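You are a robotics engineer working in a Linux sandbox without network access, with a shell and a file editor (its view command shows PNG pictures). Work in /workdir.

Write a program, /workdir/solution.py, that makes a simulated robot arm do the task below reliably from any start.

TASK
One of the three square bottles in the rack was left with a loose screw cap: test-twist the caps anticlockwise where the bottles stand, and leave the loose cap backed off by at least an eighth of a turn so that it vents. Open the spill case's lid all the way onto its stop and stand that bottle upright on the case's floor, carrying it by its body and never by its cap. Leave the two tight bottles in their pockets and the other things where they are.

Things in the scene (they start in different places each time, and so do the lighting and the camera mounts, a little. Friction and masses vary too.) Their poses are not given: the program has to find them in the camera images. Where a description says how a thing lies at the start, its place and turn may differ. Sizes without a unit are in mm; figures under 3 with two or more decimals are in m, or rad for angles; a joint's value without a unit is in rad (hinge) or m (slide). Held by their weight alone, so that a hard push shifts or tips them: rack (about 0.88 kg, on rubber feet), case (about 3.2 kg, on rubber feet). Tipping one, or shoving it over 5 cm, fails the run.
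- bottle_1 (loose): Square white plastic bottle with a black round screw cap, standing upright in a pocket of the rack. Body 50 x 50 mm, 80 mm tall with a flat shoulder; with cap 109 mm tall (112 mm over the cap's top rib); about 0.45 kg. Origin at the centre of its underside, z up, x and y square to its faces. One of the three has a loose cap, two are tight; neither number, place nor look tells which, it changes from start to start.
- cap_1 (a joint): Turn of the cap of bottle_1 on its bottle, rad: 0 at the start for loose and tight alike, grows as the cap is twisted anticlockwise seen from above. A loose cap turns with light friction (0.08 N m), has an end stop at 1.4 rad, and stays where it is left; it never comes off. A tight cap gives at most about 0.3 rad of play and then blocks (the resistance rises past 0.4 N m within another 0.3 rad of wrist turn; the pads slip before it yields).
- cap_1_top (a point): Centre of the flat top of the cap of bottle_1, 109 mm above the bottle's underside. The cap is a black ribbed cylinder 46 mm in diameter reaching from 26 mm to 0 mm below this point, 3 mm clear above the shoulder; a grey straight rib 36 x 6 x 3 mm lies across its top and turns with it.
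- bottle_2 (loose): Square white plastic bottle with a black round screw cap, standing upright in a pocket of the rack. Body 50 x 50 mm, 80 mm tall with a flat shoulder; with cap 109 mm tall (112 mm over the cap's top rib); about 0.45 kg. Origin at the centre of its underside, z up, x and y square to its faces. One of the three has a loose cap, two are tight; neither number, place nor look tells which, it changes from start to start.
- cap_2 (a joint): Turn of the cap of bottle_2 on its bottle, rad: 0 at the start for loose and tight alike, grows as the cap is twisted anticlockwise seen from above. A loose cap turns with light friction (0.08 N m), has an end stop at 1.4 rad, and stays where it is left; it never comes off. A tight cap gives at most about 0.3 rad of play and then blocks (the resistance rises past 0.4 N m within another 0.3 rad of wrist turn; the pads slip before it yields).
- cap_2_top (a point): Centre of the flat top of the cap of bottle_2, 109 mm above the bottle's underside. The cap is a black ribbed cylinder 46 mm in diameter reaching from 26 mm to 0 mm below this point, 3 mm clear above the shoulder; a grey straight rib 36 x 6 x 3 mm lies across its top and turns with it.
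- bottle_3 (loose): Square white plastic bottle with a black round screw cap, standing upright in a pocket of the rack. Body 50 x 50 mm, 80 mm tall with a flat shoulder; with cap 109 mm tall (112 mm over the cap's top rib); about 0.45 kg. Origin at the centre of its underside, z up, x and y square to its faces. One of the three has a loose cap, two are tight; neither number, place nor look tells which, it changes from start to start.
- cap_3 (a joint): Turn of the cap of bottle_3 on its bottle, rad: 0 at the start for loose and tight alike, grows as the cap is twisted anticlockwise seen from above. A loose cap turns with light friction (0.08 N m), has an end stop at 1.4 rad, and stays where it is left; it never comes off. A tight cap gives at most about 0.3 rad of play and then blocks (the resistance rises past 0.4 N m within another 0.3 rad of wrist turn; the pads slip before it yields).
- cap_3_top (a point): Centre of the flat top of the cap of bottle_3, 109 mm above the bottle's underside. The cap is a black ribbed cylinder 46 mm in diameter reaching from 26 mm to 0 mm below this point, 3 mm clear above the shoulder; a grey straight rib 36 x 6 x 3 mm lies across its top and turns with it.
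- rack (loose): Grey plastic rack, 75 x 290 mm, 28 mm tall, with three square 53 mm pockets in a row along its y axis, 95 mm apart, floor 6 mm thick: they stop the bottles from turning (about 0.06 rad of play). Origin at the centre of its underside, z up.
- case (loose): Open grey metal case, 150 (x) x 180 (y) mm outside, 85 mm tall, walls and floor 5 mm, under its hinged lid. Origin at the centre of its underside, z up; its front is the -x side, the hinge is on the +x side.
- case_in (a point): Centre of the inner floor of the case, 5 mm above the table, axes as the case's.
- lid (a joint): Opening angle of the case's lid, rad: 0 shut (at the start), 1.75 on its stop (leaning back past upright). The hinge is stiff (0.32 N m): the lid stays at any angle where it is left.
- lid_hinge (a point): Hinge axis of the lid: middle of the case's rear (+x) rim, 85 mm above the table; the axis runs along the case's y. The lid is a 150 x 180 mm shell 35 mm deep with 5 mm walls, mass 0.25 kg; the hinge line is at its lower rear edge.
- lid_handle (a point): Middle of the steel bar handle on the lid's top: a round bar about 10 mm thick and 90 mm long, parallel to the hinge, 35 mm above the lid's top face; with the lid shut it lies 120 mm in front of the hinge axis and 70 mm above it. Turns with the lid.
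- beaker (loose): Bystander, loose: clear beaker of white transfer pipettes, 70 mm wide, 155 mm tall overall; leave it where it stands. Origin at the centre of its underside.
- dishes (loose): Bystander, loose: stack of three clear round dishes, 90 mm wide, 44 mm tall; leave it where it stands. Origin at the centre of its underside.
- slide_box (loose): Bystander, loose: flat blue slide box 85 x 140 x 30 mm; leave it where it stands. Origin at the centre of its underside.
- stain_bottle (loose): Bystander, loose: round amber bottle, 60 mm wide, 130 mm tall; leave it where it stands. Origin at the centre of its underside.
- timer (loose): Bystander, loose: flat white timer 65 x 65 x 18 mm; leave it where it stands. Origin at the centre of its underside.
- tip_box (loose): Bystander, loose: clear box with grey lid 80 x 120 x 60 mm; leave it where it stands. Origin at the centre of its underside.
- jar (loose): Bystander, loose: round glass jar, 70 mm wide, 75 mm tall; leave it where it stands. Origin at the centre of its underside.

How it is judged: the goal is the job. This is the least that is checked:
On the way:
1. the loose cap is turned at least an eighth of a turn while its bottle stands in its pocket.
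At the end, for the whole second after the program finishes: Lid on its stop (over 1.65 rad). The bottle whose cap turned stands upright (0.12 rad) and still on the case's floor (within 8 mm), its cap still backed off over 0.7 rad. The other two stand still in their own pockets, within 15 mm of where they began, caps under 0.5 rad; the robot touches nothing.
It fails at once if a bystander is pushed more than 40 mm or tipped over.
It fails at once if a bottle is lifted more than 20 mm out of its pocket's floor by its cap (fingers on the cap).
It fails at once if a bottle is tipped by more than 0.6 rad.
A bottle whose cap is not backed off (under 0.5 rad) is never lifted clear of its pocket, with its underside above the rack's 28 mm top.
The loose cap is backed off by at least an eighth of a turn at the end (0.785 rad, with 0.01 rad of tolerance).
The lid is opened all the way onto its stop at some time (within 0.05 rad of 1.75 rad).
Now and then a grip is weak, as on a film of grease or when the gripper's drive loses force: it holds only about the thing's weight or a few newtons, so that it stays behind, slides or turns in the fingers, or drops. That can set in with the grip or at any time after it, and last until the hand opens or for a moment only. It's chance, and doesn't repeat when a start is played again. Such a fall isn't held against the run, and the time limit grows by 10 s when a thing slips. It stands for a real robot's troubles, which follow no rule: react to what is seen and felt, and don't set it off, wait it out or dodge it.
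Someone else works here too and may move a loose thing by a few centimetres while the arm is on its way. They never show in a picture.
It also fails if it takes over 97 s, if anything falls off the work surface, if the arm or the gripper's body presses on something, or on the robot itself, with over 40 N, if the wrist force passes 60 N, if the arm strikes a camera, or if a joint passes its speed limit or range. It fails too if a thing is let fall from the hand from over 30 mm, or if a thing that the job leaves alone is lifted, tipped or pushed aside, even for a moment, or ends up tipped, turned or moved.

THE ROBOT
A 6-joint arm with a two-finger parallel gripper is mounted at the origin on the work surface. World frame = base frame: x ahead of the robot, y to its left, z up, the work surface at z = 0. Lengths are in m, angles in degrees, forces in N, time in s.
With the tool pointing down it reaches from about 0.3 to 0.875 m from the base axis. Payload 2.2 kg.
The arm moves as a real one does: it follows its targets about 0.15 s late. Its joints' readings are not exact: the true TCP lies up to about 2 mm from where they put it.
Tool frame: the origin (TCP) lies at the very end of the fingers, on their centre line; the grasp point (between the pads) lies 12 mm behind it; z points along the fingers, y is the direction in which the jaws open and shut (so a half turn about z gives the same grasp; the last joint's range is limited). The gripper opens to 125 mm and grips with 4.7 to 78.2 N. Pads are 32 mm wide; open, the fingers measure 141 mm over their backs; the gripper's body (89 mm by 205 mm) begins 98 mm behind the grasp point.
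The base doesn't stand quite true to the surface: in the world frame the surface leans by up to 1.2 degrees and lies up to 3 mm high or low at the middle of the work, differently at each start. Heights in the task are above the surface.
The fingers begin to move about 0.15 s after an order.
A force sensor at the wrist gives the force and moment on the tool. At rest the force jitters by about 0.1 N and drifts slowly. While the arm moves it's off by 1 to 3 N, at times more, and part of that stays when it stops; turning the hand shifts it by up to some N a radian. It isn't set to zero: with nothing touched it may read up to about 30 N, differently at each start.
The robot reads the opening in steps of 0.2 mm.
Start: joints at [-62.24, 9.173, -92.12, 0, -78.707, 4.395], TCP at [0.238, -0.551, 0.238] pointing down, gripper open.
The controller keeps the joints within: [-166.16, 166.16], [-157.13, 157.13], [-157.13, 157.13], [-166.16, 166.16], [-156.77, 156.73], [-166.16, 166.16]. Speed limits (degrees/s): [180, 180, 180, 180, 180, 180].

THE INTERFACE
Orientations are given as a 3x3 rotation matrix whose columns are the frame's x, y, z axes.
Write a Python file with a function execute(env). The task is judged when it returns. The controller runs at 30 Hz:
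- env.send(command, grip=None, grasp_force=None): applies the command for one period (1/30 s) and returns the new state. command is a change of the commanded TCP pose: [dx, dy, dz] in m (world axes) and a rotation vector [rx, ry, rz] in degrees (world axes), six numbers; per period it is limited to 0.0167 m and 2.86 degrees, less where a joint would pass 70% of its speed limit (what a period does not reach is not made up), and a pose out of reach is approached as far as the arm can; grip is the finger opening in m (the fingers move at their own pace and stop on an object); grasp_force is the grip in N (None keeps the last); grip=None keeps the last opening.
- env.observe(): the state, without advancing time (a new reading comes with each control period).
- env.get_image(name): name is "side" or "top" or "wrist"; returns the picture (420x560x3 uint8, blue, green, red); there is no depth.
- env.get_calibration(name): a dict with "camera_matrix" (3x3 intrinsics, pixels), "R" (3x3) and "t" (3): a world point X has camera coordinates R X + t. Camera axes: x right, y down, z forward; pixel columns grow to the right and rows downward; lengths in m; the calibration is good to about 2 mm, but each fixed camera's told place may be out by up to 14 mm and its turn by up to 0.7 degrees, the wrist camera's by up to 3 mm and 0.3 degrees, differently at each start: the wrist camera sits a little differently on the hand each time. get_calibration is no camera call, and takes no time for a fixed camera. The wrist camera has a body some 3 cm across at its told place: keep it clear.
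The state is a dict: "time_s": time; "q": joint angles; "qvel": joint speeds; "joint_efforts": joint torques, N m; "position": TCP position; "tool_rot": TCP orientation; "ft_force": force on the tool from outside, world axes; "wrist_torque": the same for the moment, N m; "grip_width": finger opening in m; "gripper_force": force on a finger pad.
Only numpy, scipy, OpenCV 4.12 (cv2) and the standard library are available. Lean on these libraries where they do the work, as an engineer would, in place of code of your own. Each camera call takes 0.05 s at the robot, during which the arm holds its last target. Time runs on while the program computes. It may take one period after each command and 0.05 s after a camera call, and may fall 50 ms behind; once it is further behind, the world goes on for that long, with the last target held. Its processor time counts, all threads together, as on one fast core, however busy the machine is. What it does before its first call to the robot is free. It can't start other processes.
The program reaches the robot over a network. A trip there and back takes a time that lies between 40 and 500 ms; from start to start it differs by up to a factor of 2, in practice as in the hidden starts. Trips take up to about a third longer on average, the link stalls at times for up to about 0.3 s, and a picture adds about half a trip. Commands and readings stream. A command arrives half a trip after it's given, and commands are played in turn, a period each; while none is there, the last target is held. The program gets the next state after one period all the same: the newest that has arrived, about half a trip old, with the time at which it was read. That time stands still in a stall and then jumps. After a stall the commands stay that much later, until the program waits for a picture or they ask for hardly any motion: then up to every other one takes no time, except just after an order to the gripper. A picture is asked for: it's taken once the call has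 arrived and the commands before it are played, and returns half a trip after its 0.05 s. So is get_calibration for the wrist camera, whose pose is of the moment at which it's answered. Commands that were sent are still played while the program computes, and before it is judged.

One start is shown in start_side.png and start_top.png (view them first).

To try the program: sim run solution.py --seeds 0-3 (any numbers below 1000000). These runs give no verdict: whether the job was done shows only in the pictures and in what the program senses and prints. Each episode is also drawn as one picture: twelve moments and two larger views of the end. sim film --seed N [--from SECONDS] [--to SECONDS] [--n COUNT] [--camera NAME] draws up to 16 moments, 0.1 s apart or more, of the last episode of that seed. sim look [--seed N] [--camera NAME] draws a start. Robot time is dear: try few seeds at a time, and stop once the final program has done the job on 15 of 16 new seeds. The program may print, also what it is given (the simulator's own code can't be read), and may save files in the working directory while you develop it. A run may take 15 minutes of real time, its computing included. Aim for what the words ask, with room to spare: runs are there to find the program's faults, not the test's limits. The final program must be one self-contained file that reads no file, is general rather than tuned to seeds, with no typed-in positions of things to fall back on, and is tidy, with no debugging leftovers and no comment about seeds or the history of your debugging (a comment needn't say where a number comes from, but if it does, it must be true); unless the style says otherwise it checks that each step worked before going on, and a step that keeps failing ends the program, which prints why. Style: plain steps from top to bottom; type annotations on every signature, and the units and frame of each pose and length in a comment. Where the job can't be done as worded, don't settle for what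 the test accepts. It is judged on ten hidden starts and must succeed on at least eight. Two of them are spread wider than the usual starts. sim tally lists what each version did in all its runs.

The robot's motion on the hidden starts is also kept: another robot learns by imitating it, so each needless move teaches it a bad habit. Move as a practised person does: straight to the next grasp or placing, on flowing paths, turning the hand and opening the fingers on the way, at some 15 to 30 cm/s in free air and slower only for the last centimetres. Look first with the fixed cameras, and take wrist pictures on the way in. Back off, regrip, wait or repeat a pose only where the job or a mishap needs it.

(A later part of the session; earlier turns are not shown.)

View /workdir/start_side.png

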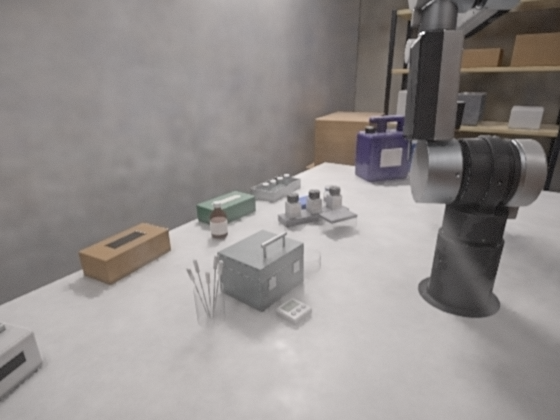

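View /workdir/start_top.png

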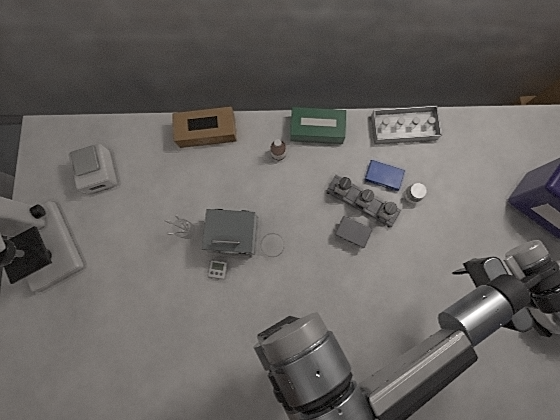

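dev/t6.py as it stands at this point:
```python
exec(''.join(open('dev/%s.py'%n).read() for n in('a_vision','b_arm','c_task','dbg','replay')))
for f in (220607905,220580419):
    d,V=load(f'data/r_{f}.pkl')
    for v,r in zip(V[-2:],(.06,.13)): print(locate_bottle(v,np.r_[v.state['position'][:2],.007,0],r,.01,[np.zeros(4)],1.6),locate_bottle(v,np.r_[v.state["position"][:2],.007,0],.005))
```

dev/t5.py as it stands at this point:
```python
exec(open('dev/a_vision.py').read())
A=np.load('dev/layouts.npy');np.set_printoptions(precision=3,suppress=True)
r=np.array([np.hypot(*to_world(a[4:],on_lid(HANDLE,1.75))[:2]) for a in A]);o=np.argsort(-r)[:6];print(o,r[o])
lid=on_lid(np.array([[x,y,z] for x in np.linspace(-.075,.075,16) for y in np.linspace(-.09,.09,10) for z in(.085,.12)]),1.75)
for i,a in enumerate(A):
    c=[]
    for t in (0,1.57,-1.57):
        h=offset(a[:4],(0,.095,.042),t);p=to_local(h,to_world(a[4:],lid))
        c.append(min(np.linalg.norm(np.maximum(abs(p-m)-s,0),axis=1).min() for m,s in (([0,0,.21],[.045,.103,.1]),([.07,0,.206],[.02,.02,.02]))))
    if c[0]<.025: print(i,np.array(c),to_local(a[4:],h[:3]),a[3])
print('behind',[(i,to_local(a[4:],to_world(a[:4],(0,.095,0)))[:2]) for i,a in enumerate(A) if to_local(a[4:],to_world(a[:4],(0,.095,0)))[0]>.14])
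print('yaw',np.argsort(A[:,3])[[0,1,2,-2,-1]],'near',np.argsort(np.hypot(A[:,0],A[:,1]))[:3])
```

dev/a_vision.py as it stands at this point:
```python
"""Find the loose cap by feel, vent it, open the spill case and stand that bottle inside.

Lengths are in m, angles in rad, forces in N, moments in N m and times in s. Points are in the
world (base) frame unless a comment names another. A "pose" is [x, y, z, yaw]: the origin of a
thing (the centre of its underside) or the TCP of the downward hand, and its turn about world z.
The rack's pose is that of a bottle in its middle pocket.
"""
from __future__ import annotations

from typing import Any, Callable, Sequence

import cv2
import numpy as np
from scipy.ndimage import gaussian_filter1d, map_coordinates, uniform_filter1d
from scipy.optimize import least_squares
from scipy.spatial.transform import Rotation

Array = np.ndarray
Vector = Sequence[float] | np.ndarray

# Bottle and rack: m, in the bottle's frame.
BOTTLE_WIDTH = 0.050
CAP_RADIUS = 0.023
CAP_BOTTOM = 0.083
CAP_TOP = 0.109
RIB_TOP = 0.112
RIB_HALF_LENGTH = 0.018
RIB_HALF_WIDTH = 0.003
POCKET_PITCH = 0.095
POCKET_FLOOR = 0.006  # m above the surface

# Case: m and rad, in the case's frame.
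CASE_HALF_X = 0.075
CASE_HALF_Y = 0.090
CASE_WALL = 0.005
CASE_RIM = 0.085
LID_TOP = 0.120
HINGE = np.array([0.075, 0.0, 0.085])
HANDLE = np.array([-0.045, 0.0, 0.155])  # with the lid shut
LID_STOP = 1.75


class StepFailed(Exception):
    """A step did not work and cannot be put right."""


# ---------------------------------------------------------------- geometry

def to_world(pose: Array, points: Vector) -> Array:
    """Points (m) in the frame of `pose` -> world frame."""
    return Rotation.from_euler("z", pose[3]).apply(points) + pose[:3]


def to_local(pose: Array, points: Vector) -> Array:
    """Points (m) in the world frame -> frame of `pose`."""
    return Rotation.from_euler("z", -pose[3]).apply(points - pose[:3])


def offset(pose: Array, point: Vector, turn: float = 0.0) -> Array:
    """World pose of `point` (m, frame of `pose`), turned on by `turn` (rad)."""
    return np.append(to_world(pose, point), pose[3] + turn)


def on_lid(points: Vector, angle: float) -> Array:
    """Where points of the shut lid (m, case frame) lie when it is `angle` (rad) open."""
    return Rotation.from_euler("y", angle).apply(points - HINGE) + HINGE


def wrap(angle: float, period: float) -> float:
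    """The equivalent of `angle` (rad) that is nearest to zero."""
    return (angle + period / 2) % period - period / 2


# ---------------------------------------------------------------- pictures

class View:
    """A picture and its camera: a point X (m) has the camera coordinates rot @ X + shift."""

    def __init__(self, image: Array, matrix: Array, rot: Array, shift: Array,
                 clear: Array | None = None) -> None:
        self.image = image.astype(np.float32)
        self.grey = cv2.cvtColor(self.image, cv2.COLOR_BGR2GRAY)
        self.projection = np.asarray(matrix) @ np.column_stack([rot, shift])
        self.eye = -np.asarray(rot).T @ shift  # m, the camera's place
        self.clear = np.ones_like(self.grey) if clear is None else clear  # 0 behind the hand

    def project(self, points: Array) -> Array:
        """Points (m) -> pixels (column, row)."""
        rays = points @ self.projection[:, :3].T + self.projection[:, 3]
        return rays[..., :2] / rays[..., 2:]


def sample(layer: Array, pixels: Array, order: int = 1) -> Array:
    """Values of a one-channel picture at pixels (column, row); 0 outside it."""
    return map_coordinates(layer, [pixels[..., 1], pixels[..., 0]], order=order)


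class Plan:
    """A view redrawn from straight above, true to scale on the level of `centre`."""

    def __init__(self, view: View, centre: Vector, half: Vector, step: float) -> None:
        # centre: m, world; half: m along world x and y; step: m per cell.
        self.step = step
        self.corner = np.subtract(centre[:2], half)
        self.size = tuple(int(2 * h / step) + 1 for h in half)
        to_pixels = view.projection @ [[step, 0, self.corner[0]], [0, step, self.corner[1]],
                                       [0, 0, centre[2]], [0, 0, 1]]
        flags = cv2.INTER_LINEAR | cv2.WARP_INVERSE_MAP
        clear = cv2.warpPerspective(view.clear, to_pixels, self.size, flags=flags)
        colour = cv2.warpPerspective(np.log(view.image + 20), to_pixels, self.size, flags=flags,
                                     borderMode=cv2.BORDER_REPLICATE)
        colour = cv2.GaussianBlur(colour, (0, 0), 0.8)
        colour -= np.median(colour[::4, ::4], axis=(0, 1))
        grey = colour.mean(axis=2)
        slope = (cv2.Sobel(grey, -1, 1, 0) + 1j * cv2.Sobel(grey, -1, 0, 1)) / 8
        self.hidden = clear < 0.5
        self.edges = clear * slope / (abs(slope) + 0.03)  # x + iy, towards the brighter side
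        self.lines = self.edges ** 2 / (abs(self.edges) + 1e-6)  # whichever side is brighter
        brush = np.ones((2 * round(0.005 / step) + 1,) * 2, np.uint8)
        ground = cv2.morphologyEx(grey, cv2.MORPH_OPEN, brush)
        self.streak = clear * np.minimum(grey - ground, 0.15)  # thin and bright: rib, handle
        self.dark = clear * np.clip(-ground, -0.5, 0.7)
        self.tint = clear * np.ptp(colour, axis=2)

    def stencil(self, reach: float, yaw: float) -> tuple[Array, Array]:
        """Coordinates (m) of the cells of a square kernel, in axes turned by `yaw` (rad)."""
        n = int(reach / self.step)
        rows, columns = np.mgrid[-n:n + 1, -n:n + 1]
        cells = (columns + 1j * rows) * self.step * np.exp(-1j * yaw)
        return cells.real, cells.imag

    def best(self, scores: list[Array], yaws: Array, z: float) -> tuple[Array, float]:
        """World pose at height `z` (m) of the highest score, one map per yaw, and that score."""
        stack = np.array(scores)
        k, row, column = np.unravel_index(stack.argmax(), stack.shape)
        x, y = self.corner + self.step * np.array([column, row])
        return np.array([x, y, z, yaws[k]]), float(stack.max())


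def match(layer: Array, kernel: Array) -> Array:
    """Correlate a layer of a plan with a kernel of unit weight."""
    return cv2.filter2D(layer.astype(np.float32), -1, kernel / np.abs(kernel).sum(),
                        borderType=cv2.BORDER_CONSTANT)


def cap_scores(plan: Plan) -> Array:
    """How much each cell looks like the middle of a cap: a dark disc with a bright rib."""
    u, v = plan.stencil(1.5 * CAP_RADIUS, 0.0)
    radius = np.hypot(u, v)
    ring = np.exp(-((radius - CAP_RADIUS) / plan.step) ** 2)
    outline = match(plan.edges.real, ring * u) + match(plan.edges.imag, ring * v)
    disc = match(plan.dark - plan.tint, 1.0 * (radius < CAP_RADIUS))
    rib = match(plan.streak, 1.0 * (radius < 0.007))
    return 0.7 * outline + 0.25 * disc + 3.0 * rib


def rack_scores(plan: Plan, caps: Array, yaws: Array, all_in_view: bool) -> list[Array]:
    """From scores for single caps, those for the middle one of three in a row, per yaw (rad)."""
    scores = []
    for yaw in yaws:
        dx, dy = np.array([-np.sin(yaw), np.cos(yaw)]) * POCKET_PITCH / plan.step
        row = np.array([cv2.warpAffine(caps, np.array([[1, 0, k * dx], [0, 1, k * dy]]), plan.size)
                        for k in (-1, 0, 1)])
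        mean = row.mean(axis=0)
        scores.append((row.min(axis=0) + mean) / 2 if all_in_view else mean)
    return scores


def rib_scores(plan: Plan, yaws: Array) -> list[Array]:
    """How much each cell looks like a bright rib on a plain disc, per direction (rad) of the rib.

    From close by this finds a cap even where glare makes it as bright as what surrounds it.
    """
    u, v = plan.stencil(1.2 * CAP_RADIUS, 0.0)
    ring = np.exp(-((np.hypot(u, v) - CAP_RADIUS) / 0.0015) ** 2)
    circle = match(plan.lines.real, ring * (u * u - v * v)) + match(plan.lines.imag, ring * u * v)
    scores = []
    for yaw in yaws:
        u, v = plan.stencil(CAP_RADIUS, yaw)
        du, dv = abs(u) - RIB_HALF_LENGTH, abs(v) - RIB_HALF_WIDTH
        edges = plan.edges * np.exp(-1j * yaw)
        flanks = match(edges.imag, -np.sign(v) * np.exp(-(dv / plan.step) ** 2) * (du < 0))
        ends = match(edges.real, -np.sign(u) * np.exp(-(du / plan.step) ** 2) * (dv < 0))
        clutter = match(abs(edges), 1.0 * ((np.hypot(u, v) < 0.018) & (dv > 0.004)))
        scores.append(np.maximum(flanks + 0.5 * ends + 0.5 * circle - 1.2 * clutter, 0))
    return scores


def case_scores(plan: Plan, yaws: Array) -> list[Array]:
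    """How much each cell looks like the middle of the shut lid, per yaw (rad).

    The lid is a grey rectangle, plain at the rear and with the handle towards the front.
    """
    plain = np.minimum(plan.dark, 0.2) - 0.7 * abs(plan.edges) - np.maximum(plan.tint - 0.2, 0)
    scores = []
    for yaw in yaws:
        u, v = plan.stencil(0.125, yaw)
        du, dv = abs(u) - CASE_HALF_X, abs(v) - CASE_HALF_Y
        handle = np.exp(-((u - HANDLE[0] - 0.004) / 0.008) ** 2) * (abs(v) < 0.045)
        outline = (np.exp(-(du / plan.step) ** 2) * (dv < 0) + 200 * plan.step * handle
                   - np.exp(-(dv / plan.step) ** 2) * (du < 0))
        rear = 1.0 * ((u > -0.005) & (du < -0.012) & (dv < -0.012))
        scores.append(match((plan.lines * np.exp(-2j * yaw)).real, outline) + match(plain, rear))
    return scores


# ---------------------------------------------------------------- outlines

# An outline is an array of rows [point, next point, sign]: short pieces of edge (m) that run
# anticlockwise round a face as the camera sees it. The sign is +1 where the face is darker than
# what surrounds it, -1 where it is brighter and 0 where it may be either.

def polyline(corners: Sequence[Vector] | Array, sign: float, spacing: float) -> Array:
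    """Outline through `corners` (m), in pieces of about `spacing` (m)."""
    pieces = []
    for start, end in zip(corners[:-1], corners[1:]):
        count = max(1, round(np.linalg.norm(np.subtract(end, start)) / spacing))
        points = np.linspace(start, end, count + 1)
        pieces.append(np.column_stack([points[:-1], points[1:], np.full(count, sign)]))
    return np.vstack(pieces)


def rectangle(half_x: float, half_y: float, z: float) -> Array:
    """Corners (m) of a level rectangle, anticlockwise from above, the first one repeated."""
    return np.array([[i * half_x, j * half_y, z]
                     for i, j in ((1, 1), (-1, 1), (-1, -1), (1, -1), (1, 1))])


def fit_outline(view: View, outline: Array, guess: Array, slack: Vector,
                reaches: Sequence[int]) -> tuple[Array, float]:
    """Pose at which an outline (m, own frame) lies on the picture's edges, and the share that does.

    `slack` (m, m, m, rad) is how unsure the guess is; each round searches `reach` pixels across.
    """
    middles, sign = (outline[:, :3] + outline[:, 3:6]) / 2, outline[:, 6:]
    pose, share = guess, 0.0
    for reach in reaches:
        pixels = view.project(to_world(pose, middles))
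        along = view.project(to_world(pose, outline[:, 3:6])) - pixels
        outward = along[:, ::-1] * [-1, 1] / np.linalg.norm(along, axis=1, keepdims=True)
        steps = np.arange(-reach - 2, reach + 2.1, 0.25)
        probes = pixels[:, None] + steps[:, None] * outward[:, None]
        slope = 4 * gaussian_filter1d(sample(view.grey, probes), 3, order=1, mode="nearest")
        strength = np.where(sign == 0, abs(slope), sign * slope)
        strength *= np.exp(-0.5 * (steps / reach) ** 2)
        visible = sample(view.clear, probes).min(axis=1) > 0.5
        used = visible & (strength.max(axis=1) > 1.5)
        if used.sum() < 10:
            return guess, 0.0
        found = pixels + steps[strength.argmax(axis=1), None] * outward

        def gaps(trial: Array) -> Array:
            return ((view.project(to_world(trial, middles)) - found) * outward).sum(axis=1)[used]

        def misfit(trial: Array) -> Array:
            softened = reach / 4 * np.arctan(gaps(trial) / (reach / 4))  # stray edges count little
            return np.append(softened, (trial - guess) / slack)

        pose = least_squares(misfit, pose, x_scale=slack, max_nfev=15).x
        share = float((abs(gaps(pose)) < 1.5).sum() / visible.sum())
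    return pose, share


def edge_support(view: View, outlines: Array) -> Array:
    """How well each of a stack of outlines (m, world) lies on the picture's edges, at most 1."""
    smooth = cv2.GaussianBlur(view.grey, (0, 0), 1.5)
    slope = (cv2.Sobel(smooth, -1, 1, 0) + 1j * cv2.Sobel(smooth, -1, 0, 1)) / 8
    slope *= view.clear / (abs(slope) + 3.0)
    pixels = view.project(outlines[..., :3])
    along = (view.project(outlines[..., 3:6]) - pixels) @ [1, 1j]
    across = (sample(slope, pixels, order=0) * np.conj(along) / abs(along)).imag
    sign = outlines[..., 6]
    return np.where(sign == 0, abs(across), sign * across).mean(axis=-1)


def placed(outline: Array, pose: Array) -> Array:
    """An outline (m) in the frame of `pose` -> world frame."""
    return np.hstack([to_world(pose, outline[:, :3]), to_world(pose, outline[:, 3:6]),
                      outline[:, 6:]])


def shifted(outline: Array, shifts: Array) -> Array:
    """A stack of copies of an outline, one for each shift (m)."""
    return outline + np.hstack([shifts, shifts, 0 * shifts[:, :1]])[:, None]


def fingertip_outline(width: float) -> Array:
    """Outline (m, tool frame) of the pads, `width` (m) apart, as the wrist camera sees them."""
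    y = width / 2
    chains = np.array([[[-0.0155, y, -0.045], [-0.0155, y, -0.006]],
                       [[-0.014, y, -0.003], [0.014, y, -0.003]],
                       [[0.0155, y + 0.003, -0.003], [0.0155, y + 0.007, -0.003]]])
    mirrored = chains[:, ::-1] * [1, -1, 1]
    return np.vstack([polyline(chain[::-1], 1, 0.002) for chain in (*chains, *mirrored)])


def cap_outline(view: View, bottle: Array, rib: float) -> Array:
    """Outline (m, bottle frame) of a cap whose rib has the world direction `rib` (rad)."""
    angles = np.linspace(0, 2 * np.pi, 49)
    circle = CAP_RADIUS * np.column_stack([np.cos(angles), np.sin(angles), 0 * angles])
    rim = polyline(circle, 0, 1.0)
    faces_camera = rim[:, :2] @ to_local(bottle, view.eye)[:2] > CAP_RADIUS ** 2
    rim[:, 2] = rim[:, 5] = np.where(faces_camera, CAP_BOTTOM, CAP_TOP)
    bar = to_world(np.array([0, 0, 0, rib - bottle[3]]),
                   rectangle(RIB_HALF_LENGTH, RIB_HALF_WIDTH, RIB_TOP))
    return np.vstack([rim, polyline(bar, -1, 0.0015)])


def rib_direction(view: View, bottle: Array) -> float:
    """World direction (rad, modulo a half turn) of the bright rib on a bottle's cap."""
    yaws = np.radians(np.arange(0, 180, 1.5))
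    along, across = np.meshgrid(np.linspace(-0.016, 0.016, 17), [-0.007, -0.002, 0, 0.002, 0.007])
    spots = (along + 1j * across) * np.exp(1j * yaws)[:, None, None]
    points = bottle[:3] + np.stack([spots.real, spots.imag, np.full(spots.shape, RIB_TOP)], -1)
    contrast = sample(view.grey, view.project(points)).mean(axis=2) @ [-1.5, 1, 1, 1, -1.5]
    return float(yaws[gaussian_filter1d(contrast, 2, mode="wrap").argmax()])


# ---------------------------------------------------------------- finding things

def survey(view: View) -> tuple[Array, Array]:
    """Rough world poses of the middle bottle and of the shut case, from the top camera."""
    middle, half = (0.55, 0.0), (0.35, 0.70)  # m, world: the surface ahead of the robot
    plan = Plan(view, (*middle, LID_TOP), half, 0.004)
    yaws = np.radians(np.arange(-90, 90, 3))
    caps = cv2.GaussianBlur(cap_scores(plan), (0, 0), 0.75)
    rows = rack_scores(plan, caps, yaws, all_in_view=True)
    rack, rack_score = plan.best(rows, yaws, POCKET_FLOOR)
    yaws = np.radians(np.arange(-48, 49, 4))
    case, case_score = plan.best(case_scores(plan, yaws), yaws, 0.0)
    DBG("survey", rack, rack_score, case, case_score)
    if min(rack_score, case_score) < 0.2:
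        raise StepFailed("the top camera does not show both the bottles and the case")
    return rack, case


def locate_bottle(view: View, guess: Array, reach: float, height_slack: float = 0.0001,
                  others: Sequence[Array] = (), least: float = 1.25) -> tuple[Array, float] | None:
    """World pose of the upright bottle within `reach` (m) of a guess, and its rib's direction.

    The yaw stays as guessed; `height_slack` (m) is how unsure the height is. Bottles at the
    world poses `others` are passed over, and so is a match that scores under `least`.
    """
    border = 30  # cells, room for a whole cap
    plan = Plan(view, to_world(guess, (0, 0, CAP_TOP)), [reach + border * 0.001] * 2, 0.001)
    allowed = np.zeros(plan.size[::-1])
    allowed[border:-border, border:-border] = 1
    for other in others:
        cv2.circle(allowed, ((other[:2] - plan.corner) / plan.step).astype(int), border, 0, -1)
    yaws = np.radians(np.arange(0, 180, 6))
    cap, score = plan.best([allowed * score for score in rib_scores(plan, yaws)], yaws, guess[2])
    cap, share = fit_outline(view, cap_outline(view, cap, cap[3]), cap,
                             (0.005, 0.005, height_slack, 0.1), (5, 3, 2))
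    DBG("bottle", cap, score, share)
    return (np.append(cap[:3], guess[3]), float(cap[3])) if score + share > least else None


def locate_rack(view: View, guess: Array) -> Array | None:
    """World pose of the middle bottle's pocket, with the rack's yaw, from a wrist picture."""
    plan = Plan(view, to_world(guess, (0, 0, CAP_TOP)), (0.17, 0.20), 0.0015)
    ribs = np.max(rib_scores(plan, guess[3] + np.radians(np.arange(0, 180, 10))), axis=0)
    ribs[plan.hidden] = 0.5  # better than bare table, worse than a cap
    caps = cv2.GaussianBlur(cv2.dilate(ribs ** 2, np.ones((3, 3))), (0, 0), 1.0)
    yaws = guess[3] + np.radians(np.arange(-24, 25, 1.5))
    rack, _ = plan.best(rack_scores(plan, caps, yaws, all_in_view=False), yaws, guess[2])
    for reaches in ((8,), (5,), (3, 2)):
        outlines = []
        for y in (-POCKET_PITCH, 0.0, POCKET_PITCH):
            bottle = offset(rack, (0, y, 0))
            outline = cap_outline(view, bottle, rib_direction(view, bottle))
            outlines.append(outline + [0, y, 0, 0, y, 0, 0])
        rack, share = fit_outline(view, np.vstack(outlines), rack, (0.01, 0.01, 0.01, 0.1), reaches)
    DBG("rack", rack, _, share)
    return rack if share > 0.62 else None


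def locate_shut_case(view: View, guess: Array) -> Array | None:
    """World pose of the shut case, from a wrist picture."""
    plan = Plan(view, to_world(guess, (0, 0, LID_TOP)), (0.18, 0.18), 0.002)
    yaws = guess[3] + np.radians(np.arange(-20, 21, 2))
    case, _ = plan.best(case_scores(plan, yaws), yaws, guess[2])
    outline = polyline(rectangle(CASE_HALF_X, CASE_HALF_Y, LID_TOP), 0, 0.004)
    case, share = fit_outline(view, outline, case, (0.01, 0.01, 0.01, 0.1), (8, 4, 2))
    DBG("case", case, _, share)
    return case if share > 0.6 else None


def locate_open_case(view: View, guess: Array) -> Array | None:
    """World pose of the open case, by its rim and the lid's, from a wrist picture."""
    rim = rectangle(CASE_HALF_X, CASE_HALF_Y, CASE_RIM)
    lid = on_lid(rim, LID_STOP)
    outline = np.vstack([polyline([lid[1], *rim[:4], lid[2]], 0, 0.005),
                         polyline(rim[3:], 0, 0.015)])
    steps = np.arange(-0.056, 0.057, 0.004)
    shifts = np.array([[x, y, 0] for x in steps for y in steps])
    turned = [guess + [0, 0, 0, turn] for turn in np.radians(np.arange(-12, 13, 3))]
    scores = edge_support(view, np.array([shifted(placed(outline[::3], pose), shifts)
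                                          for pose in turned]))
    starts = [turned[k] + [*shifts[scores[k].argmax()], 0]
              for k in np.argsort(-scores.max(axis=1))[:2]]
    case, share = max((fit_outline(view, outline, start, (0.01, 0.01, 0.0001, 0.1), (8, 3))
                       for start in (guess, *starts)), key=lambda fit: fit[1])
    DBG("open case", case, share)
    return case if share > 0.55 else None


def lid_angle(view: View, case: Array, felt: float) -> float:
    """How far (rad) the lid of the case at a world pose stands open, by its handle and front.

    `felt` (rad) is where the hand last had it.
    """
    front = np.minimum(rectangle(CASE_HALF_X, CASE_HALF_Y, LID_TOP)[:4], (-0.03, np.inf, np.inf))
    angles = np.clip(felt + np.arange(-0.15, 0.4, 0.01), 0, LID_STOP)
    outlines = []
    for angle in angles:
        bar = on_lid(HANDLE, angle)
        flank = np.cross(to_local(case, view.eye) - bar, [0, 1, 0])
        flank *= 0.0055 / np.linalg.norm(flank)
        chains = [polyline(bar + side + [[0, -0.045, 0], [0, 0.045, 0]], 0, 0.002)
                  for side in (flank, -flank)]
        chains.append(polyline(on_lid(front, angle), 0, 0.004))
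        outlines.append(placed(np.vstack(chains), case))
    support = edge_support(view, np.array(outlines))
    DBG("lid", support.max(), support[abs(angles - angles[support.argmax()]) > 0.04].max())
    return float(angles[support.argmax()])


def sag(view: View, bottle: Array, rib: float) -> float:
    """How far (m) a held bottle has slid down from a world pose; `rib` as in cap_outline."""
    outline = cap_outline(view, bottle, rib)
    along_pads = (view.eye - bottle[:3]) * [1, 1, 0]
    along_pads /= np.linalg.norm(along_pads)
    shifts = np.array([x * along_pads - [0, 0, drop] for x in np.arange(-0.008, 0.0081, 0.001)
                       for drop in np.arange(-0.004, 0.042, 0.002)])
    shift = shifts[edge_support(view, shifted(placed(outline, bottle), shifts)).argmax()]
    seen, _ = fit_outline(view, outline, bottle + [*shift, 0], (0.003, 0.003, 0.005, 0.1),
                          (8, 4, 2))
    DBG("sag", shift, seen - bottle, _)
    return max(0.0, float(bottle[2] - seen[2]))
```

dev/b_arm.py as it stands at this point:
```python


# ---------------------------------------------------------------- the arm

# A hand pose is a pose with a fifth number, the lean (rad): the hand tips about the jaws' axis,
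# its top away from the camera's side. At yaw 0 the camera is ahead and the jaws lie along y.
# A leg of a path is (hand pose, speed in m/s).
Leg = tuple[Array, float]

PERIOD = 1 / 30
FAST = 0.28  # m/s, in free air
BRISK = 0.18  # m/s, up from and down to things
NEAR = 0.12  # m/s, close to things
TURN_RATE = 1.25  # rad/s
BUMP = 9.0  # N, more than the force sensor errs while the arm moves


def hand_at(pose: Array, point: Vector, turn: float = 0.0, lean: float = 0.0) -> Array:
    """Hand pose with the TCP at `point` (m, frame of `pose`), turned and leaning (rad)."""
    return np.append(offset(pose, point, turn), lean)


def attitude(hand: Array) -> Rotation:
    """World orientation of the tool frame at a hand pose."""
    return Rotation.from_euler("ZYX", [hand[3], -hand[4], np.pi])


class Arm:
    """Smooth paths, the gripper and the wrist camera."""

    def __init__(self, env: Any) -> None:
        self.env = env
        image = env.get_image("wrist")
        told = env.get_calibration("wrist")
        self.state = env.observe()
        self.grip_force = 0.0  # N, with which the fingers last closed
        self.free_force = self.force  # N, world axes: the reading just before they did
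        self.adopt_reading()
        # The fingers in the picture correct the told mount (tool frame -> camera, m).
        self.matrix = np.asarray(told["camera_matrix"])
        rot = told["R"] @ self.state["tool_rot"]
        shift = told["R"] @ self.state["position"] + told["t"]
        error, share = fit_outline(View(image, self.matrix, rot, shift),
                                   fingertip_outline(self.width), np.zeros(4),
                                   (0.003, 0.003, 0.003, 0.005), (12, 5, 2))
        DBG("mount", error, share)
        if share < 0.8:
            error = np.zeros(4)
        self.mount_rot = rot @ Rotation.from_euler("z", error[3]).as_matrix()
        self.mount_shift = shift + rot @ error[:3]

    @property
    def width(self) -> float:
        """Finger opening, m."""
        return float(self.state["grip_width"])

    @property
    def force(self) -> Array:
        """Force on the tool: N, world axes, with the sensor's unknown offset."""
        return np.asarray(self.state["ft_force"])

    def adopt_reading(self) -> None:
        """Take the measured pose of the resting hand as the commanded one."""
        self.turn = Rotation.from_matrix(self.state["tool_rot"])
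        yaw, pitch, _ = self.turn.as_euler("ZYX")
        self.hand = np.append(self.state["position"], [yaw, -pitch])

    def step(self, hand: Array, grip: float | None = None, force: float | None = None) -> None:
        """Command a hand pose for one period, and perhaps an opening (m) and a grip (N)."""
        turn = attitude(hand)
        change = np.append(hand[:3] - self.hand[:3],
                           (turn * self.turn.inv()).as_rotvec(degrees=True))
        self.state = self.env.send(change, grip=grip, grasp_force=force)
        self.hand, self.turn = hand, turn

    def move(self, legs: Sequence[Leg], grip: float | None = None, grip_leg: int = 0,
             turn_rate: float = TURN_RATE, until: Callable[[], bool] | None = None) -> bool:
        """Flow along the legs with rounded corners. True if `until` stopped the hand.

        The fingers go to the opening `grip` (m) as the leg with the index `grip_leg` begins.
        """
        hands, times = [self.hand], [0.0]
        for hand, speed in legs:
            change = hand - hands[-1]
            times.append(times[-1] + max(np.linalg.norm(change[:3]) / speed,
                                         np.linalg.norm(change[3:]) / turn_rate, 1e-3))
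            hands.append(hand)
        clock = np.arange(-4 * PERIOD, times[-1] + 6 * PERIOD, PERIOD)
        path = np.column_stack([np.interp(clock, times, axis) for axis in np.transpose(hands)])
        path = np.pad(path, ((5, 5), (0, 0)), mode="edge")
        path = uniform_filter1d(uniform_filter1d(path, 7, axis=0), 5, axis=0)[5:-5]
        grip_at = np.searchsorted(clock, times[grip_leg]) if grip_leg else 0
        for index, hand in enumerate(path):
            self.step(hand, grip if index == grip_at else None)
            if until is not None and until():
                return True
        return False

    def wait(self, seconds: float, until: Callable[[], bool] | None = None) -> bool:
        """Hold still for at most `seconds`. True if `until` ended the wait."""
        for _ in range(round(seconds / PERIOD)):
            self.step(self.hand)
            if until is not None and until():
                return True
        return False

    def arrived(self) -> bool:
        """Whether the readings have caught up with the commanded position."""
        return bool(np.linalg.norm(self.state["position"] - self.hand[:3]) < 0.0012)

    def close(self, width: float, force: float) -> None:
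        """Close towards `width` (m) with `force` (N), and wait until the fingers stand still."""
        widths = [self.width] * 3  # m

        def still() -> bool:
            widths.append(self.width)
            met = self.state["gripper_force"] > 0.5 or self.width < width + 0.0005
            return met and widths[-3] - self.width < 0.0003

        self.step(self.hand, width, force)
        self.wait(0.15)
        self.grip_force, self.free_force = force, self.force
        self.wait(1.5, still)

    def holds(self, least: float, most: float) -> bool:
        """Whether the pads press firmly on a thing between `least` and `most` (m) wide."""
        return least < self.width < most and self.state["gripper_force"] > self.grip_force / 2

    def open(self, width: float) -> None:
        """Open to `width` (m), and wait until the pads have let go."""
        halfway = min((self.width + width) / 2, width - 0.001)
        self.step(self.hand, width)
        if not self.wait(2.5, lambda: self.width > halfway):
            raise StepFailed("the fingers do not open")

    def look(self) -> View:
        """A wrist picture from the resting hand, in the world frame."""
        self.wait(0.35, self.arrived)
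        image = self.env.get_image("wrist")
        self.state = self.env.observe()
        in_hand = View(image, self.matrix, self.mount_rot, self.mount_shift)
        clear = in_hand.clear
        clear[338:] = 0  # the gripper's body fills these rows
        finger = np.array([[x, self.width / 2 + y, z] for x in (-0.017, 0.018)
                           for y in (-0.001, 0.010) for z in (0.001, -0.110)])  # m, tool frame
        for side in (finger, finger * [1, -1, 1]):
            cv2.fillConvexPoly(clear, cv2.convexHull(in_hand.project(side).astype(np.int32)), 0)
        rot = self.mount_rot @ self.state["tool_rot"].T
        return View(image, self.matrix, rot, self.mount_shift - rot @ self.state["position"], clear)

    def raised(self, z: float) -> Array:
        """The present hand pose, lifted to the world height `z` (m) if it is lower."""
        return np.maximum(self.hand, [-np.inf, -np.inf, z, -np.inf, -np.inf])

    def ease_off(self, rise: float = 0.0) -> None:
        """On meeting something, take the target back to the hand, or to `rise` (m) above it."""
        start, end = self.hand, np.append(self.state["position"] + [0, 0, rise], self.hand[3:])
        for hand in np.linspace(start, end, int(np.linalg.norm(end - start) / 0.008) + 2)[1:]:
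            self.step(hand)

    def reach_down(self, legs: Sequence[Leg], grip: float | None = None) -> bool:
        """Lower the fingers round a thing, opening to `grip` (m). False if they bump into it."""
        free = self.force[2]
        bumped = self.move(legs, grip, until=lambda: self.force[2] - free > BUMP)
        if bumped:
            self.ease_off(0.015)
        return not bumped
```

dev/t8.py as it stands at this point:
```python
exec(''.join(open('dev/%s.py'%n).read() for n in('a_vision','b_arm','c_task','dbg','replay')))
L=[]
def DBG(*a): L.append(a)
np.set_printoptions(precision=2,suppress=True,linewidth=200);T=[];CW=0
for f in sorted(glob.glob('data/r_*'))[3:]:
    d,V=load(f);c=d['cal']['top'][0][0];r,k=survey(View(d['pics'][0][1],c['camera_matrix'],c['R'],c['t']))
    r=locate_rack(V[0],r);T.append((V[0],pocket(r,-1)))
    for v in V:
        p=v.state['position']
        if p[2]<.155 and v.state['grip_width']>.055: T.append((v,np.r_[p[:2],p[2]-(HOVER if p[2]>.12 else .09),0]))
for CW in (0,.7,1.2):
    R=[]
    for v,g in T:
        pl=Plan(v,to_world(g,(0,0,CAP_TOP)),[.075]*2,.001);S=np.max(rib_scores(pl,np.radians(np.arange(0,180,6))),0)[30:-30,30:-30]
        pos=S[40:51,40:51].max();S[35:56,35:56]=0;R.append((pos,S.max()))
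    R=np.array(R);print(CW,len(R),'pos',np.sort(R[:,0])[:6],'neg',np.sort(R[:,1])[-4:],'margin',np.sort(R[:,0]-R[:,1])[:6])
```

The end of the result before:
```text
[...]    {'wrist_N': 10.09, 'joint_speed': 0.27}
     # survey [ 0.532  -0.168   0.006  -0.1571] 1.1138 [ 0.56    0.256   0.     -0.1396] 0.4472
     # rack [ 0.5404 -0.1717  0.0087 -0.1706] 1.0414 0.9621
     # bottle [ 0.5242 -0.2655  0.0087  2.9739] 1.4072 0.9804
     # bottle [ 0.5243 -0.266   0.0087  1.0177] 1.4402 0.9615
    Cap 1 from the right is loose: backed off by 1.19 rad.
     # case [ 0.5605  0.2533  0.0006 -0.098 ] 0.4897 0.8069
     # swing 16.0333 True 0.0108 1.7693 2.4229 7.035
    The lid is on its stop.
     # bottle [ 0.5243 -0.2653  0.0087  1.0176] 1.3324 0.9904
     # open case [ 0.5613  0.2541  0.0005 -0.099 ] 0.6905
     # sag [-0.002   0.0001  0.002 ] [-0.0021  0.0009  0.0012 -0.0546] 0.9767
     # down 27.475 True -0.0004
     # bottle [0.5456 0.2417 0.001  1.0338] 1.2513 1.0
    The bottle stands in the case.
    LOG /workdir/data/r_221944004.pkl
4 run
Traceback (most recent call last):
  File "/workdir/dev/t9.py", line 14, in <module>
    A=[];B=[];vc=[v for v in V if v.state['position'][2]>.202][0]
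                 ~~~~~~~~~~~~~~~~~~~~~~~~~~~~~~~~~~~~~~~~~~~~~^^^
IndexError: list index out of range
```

```bash
cd /workdir; python3 - <<'E'
import pickle,cv2,numpy as np
g=lambda f,k:pickle.load(open(f'data/r_{f}.pkl','rb'))['pics'][k][1]
ims=[g(221925527,k) for k in (0,2,3,4)]+[g(221962330,4),g(221944004,-2)]
cv2.imwrite('m.png',np.vstack([np.hstack(ims[:3]),np.hstack(ims[3:])]))
E
```

View /workdir/m.png

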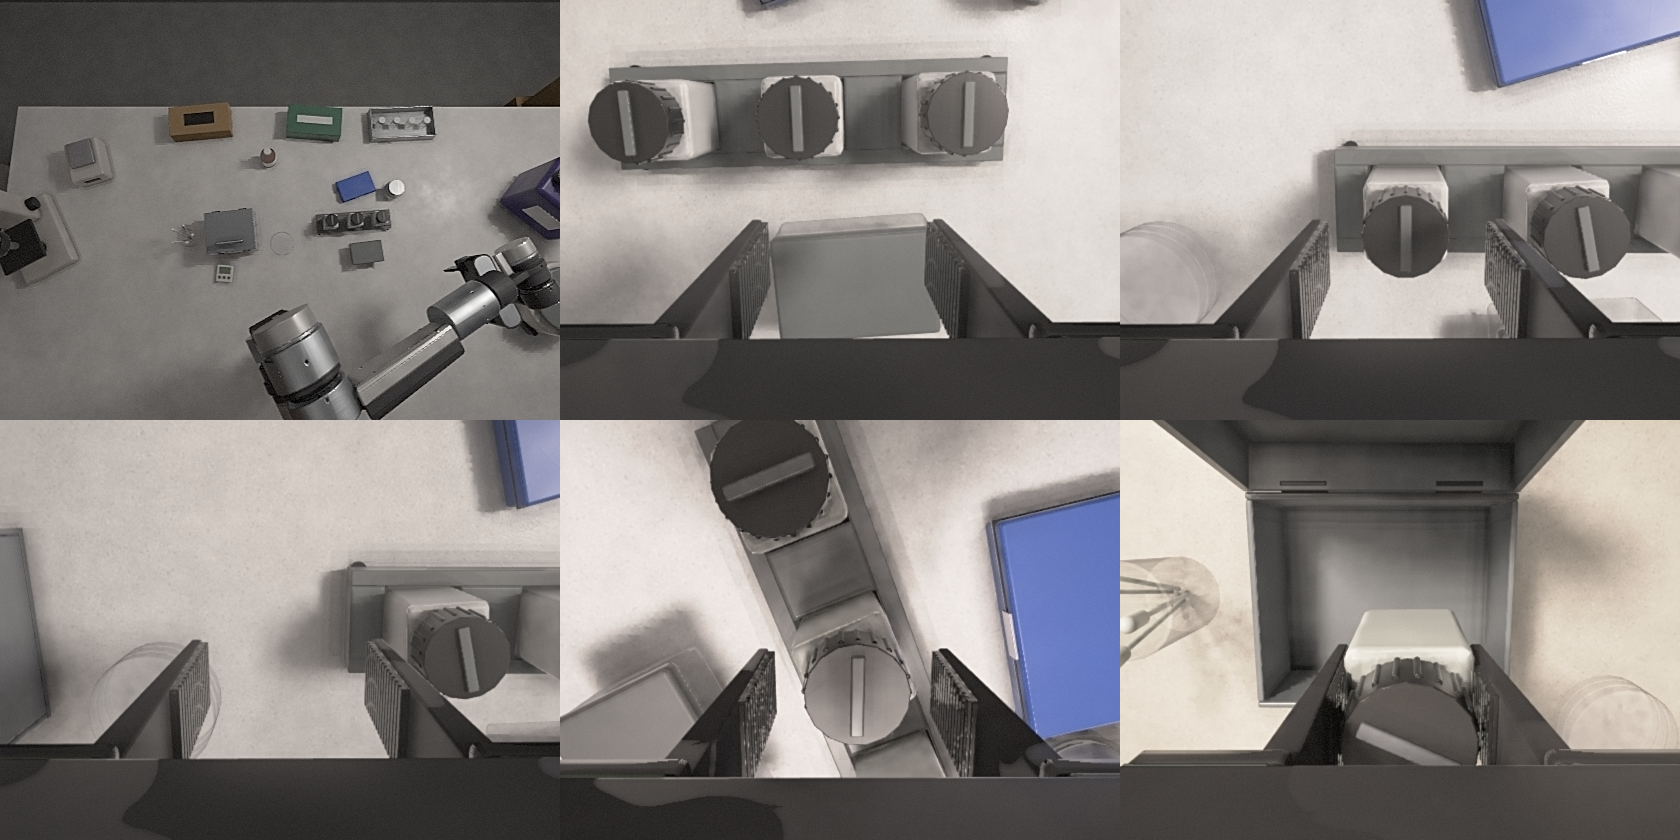

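```bash
cd /workdir; cat > dev/t6.py <<'E'
exec(''.join(open('dev/%s.py'%n).read() for n in('a_vision','b_arm','c_task','dbg','replay')))
d,V=load('data/r_221925527.pkl');g=np.array([0.444,-0.22,0.006,0.0524])
c,s=d['cal']['wrist'][0];R=np.array(c['R']);print(s['tool_rot'].T@(-R.T@c['t']-s['position']))
pl=Plan(V[0],to_world(g,(0,0,CAP_TOP)),(.17,.2),.0015)
ribs=np.max(rib_scores(pl,g[3]+np.radians(np.arange(0,180,10))),axis=0);ribs[pl.hidden]=.5
from scipy.ndimage import maximum_filter
for j,i in zip(*np.where((maximum_filter(ribs,9)==ribs)&(ribs>.55))): print(pl.corner+pl.step*np.array([i,j]),ribs[j,i])
locate_rack(V[0],g)
cv2.imwrite('m.png',cv2.resize(np.hstack([ribs*180,abs(pl.edges)*255]),None,fx=3,fy=3))
E
python3 dev/t6.py
```

View /workdir/m.png

```text
 # mount [ 0.003  -0.0002  0.0014 -0.0033] 1.0
[ 0.0695 -0.0034 -0.2061]
[ 0.4915 -0.3495] 0.8655157
[ 0.484  -0.2505] 1.2168322
[ 0.478  -0.1545] 1.4068723
 # rack [ 0.4781 -0.1566  0.0085  0.0735] 1.0913 0.9856
[ WARN:0@1.381] global loadsave.cpp:1063 imwrite_ Unsupported depth image for selected encoder is fallbacked to CV_8U.
```

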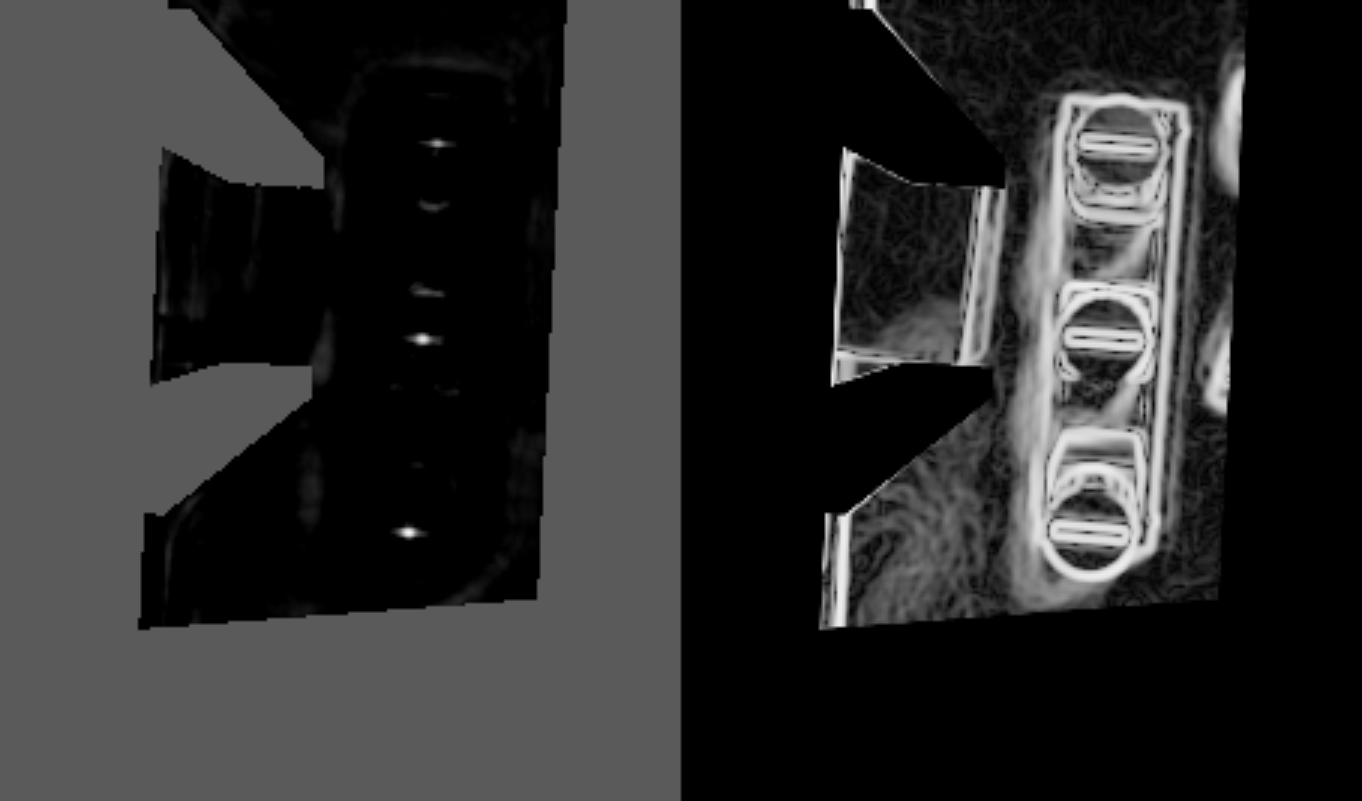

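```bash
cd /workdir; python3 - <<'E'
s=open('dev/a_vision.py').read()
s=s.replace("    caps = cv2.GaussianBlur(cv2.dilate(ribs ** 2, np.ones((3, 3))), (0, 0), 1.0)","    # The peaks are widened because the row's scale depends on the unknown height.\n    caps = cv2.GaussianBlur(cv2.dilate(np.minimum(ribs, 1.0), np.ones((7, 7))), (0, 0), 2.0)")
s=s.replace("ribs[plan.hidden] = 0.5","ribs[plan.hidden] = 0.25")
s=s.replace("((8,), (5,), (3, 2))","((10,), (5,), (3, 2))")
s=s.replace("    return rack if share > 0.62 else None","    tops = to_world(rack, [(0, y, CAP_TOP) for y in (-POCKET_PITCH, 0.0, POCKET_PITCH)])\n    in_view = sample(view.clear, view.project(tops), order=0).sum()\n    return rack if share > 0.62 and in_view >= 2 else None")
s=s.replace("""        flanks = match(edges.imag, -np.sign(v) * np.exp(-(dv / plan.step) ** 2) * (du < 0))
""","""        sides = np.exp(-(dv / plan.step) ** 2) * (du < 0)
        flanks = np.maximum(match(edges.imag, -np.sign(v) * sides),
                            UW * match(abs(edges.imag), sides))
""")
open('dev/a_vision.py','w').write(s)
s=open('dev/b_arm.py').read()
s=s.replace("        clear[338:] = 0  # the gripper's body fills these rows\n","        _, body_row = in_hand.project(np.array([0.0215, 0.0, -0.110]))  # m, tool frame\n        clear[int(body_row):] = 0\n")
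open('dev/b_arm.py','w').write(s)
E
sed -i 's/CW=0/UW=.8/; s/for CW in (0,.7,1.2)/for UW in (0,.8,1.)/; s/print(CW/print(UW/' dev/t8.py
cat > dev/t10.py <<'E'
exec(''.join(open('dev/%s.py'%n).read() for n in('a_vision','b_arm','c_task','dbg','replay')))
L=[];UW=.85;cv2.setNumThreads(1)
def DBG(*a): L.append(a)
np.set_printoptions(precision=2,suppress=True,linewidth=200);rng=np.random.default_rng(0)
for f in sorted(glob.glob('data/r_*'))[2:]:
    d,V=load(f);c=d['cal']['top'][0][0];r,k=survey(View(d['pics'][0][1],c['camera_matrix'],c['R'],c['t']));A=[]
    for e in [np.zeros(4)]+[np.r_[rng.uniform(-.05,.05,2),rng.uniform(-.005,.005),rng.uniform(-.15,.15)] for _ in range(4)]:
        ok=locate_rack(V[0],r+e) is not None;A.append(np.r_[L[-1][1]*1e3,L[-1][2:],ok])
    A=np.array(A);print(f[7:16],A[0,:3],np.ptp(A,axis=0)[:3].max().round(1),A.min(0)[4:],int(V[0].clear[:,285].sum()))
E
python3 dev/t8.py & python3 dev/t10.py; wait
```

```text
218018825 [ 534.92 -184.23    4.16] 0.0 [0.69 0.85 1.  ] 328
218498183 [ 534.97 -184.29    4.75] 0.0 [0.85 0.95 1.  ] 328
219352134 [ 526.05 -167.72    4.31] 0.0 [0.96 0.96 1.  ] 322
219362547 [575.97 -46.29   6.38] 0.0 [0.83 0.97 1.  ] 309
219364499 [ 534.31 -132.63   10.97] 0.0 [0.93 0.98 1.  ] 313
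219672077 [ 554.81 -156.96    8.89] 0.0 [0.95 0.99 1.  ] 326
219673738 [ 452.73 -259.63    5.81] 0.1 [0.88 0.97 1.  ] 334
219680855 [617.62 -87.17   5.71] 0.2 [0.81 0.98 1.  ] 323
219684194 [588.54 -97.45   6.17] 0.1 [0.96 0.96 1.  ] 323
219699600 [ 550.6  -236.38   11.56] 0.0 [0.89 0.95 1.  ] 313
219706872 [ 606.3  -202.45    8.35] 0.0 [0.96 0.98 1.  ] 325
219945434 [ 523.9  -243.48    9.62] 0.0 [0.7  0.85 1.  ] 315
219945691 [ 547.15 -120.11    8.42] 0.0 [0.73 0.92 1.  ] 316
219953437 [ 467.33 -177.13    2.08] 0.0 [0.91 0.95 1.  ] 319
219964039 [ 557.75 -164.04    8.27] 0.0 [0.95 0.99 1.  ] 316
219972782 [ 574.84 -234.54    4.55] 0.1 [0.8  0.87 1.  ] 326
219984129 [511.3  -74.36  10.37] 0.0 [0.95 0.95 1.  ] 316
219989855 [ 462.17 -161.11    8.3 ] 0.0 [0.87 0.97 1.  ] 319
220014717 [ 462.07 -214.01    6.33] 0.0 [0.94 0.98 1.  ] 313
220114876 [ 505.54 -145.99    5.4 ] 0.0 [0.95 0.97 1.  ] 313
220149726 [ 557.73 -164.02    8.22] 0.0 [0.95 0.99 1.  ] 316
220359379 [617.63 -87.17   5.77] 0.2 [0.81 0.98 1.  ] 323
220474597 [617.49 -87.21   4.98] 0.0 [0.83 0.96 1.  ] 323
220580419 [ 606.28 -202.44    8.28] 0.0 [0.97 0.98 1.  ] 325
220607905 [ 534.61 -184.15    4.51] 0.0 [0.84 0.96 1.  ] 328
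220860259 [ 482.55 -197.13    4.8 ] 0.2 [0.83 0.91 1.  ] 325
221925527 [ 485.11 -251.69    9.29] 0.0 [0.91 0.96 1.  ] 308
221944004 [ 540.36 -171.7     8.67] 0.0 [0.93 0.96 1.  ] 316
221962330 [ 482.49 -197.04    4.45] 0.1 [0.84 0.86 1.  ] 325
221965991 [ 456.67 -265.55    0.31] 0.1 [0.86 0.91 1.  ] 315
0 133 pos [0.   0.33 0.62 0.64 0.64 0.8 ] neg [0.61 0.62 0.66 0.71] margin [-0.15 -0.05  0.16  0.19  0.24  0.33]
0.8 133 pos [0.   0.54 0.64 0.65 0.65 0.8 ] neg [0.61 0.62 0.66 0.71] margin [-0.18  0.15  0.19  0.2   0.21  0.33]
1.0 133 pos [0.   0.65 0.67 0.77 0.77 0.83] neg [0.67 0.67 0.69 0.71] margin [-0.23  0.18  0.22  0.26  0.28  0.32]
```

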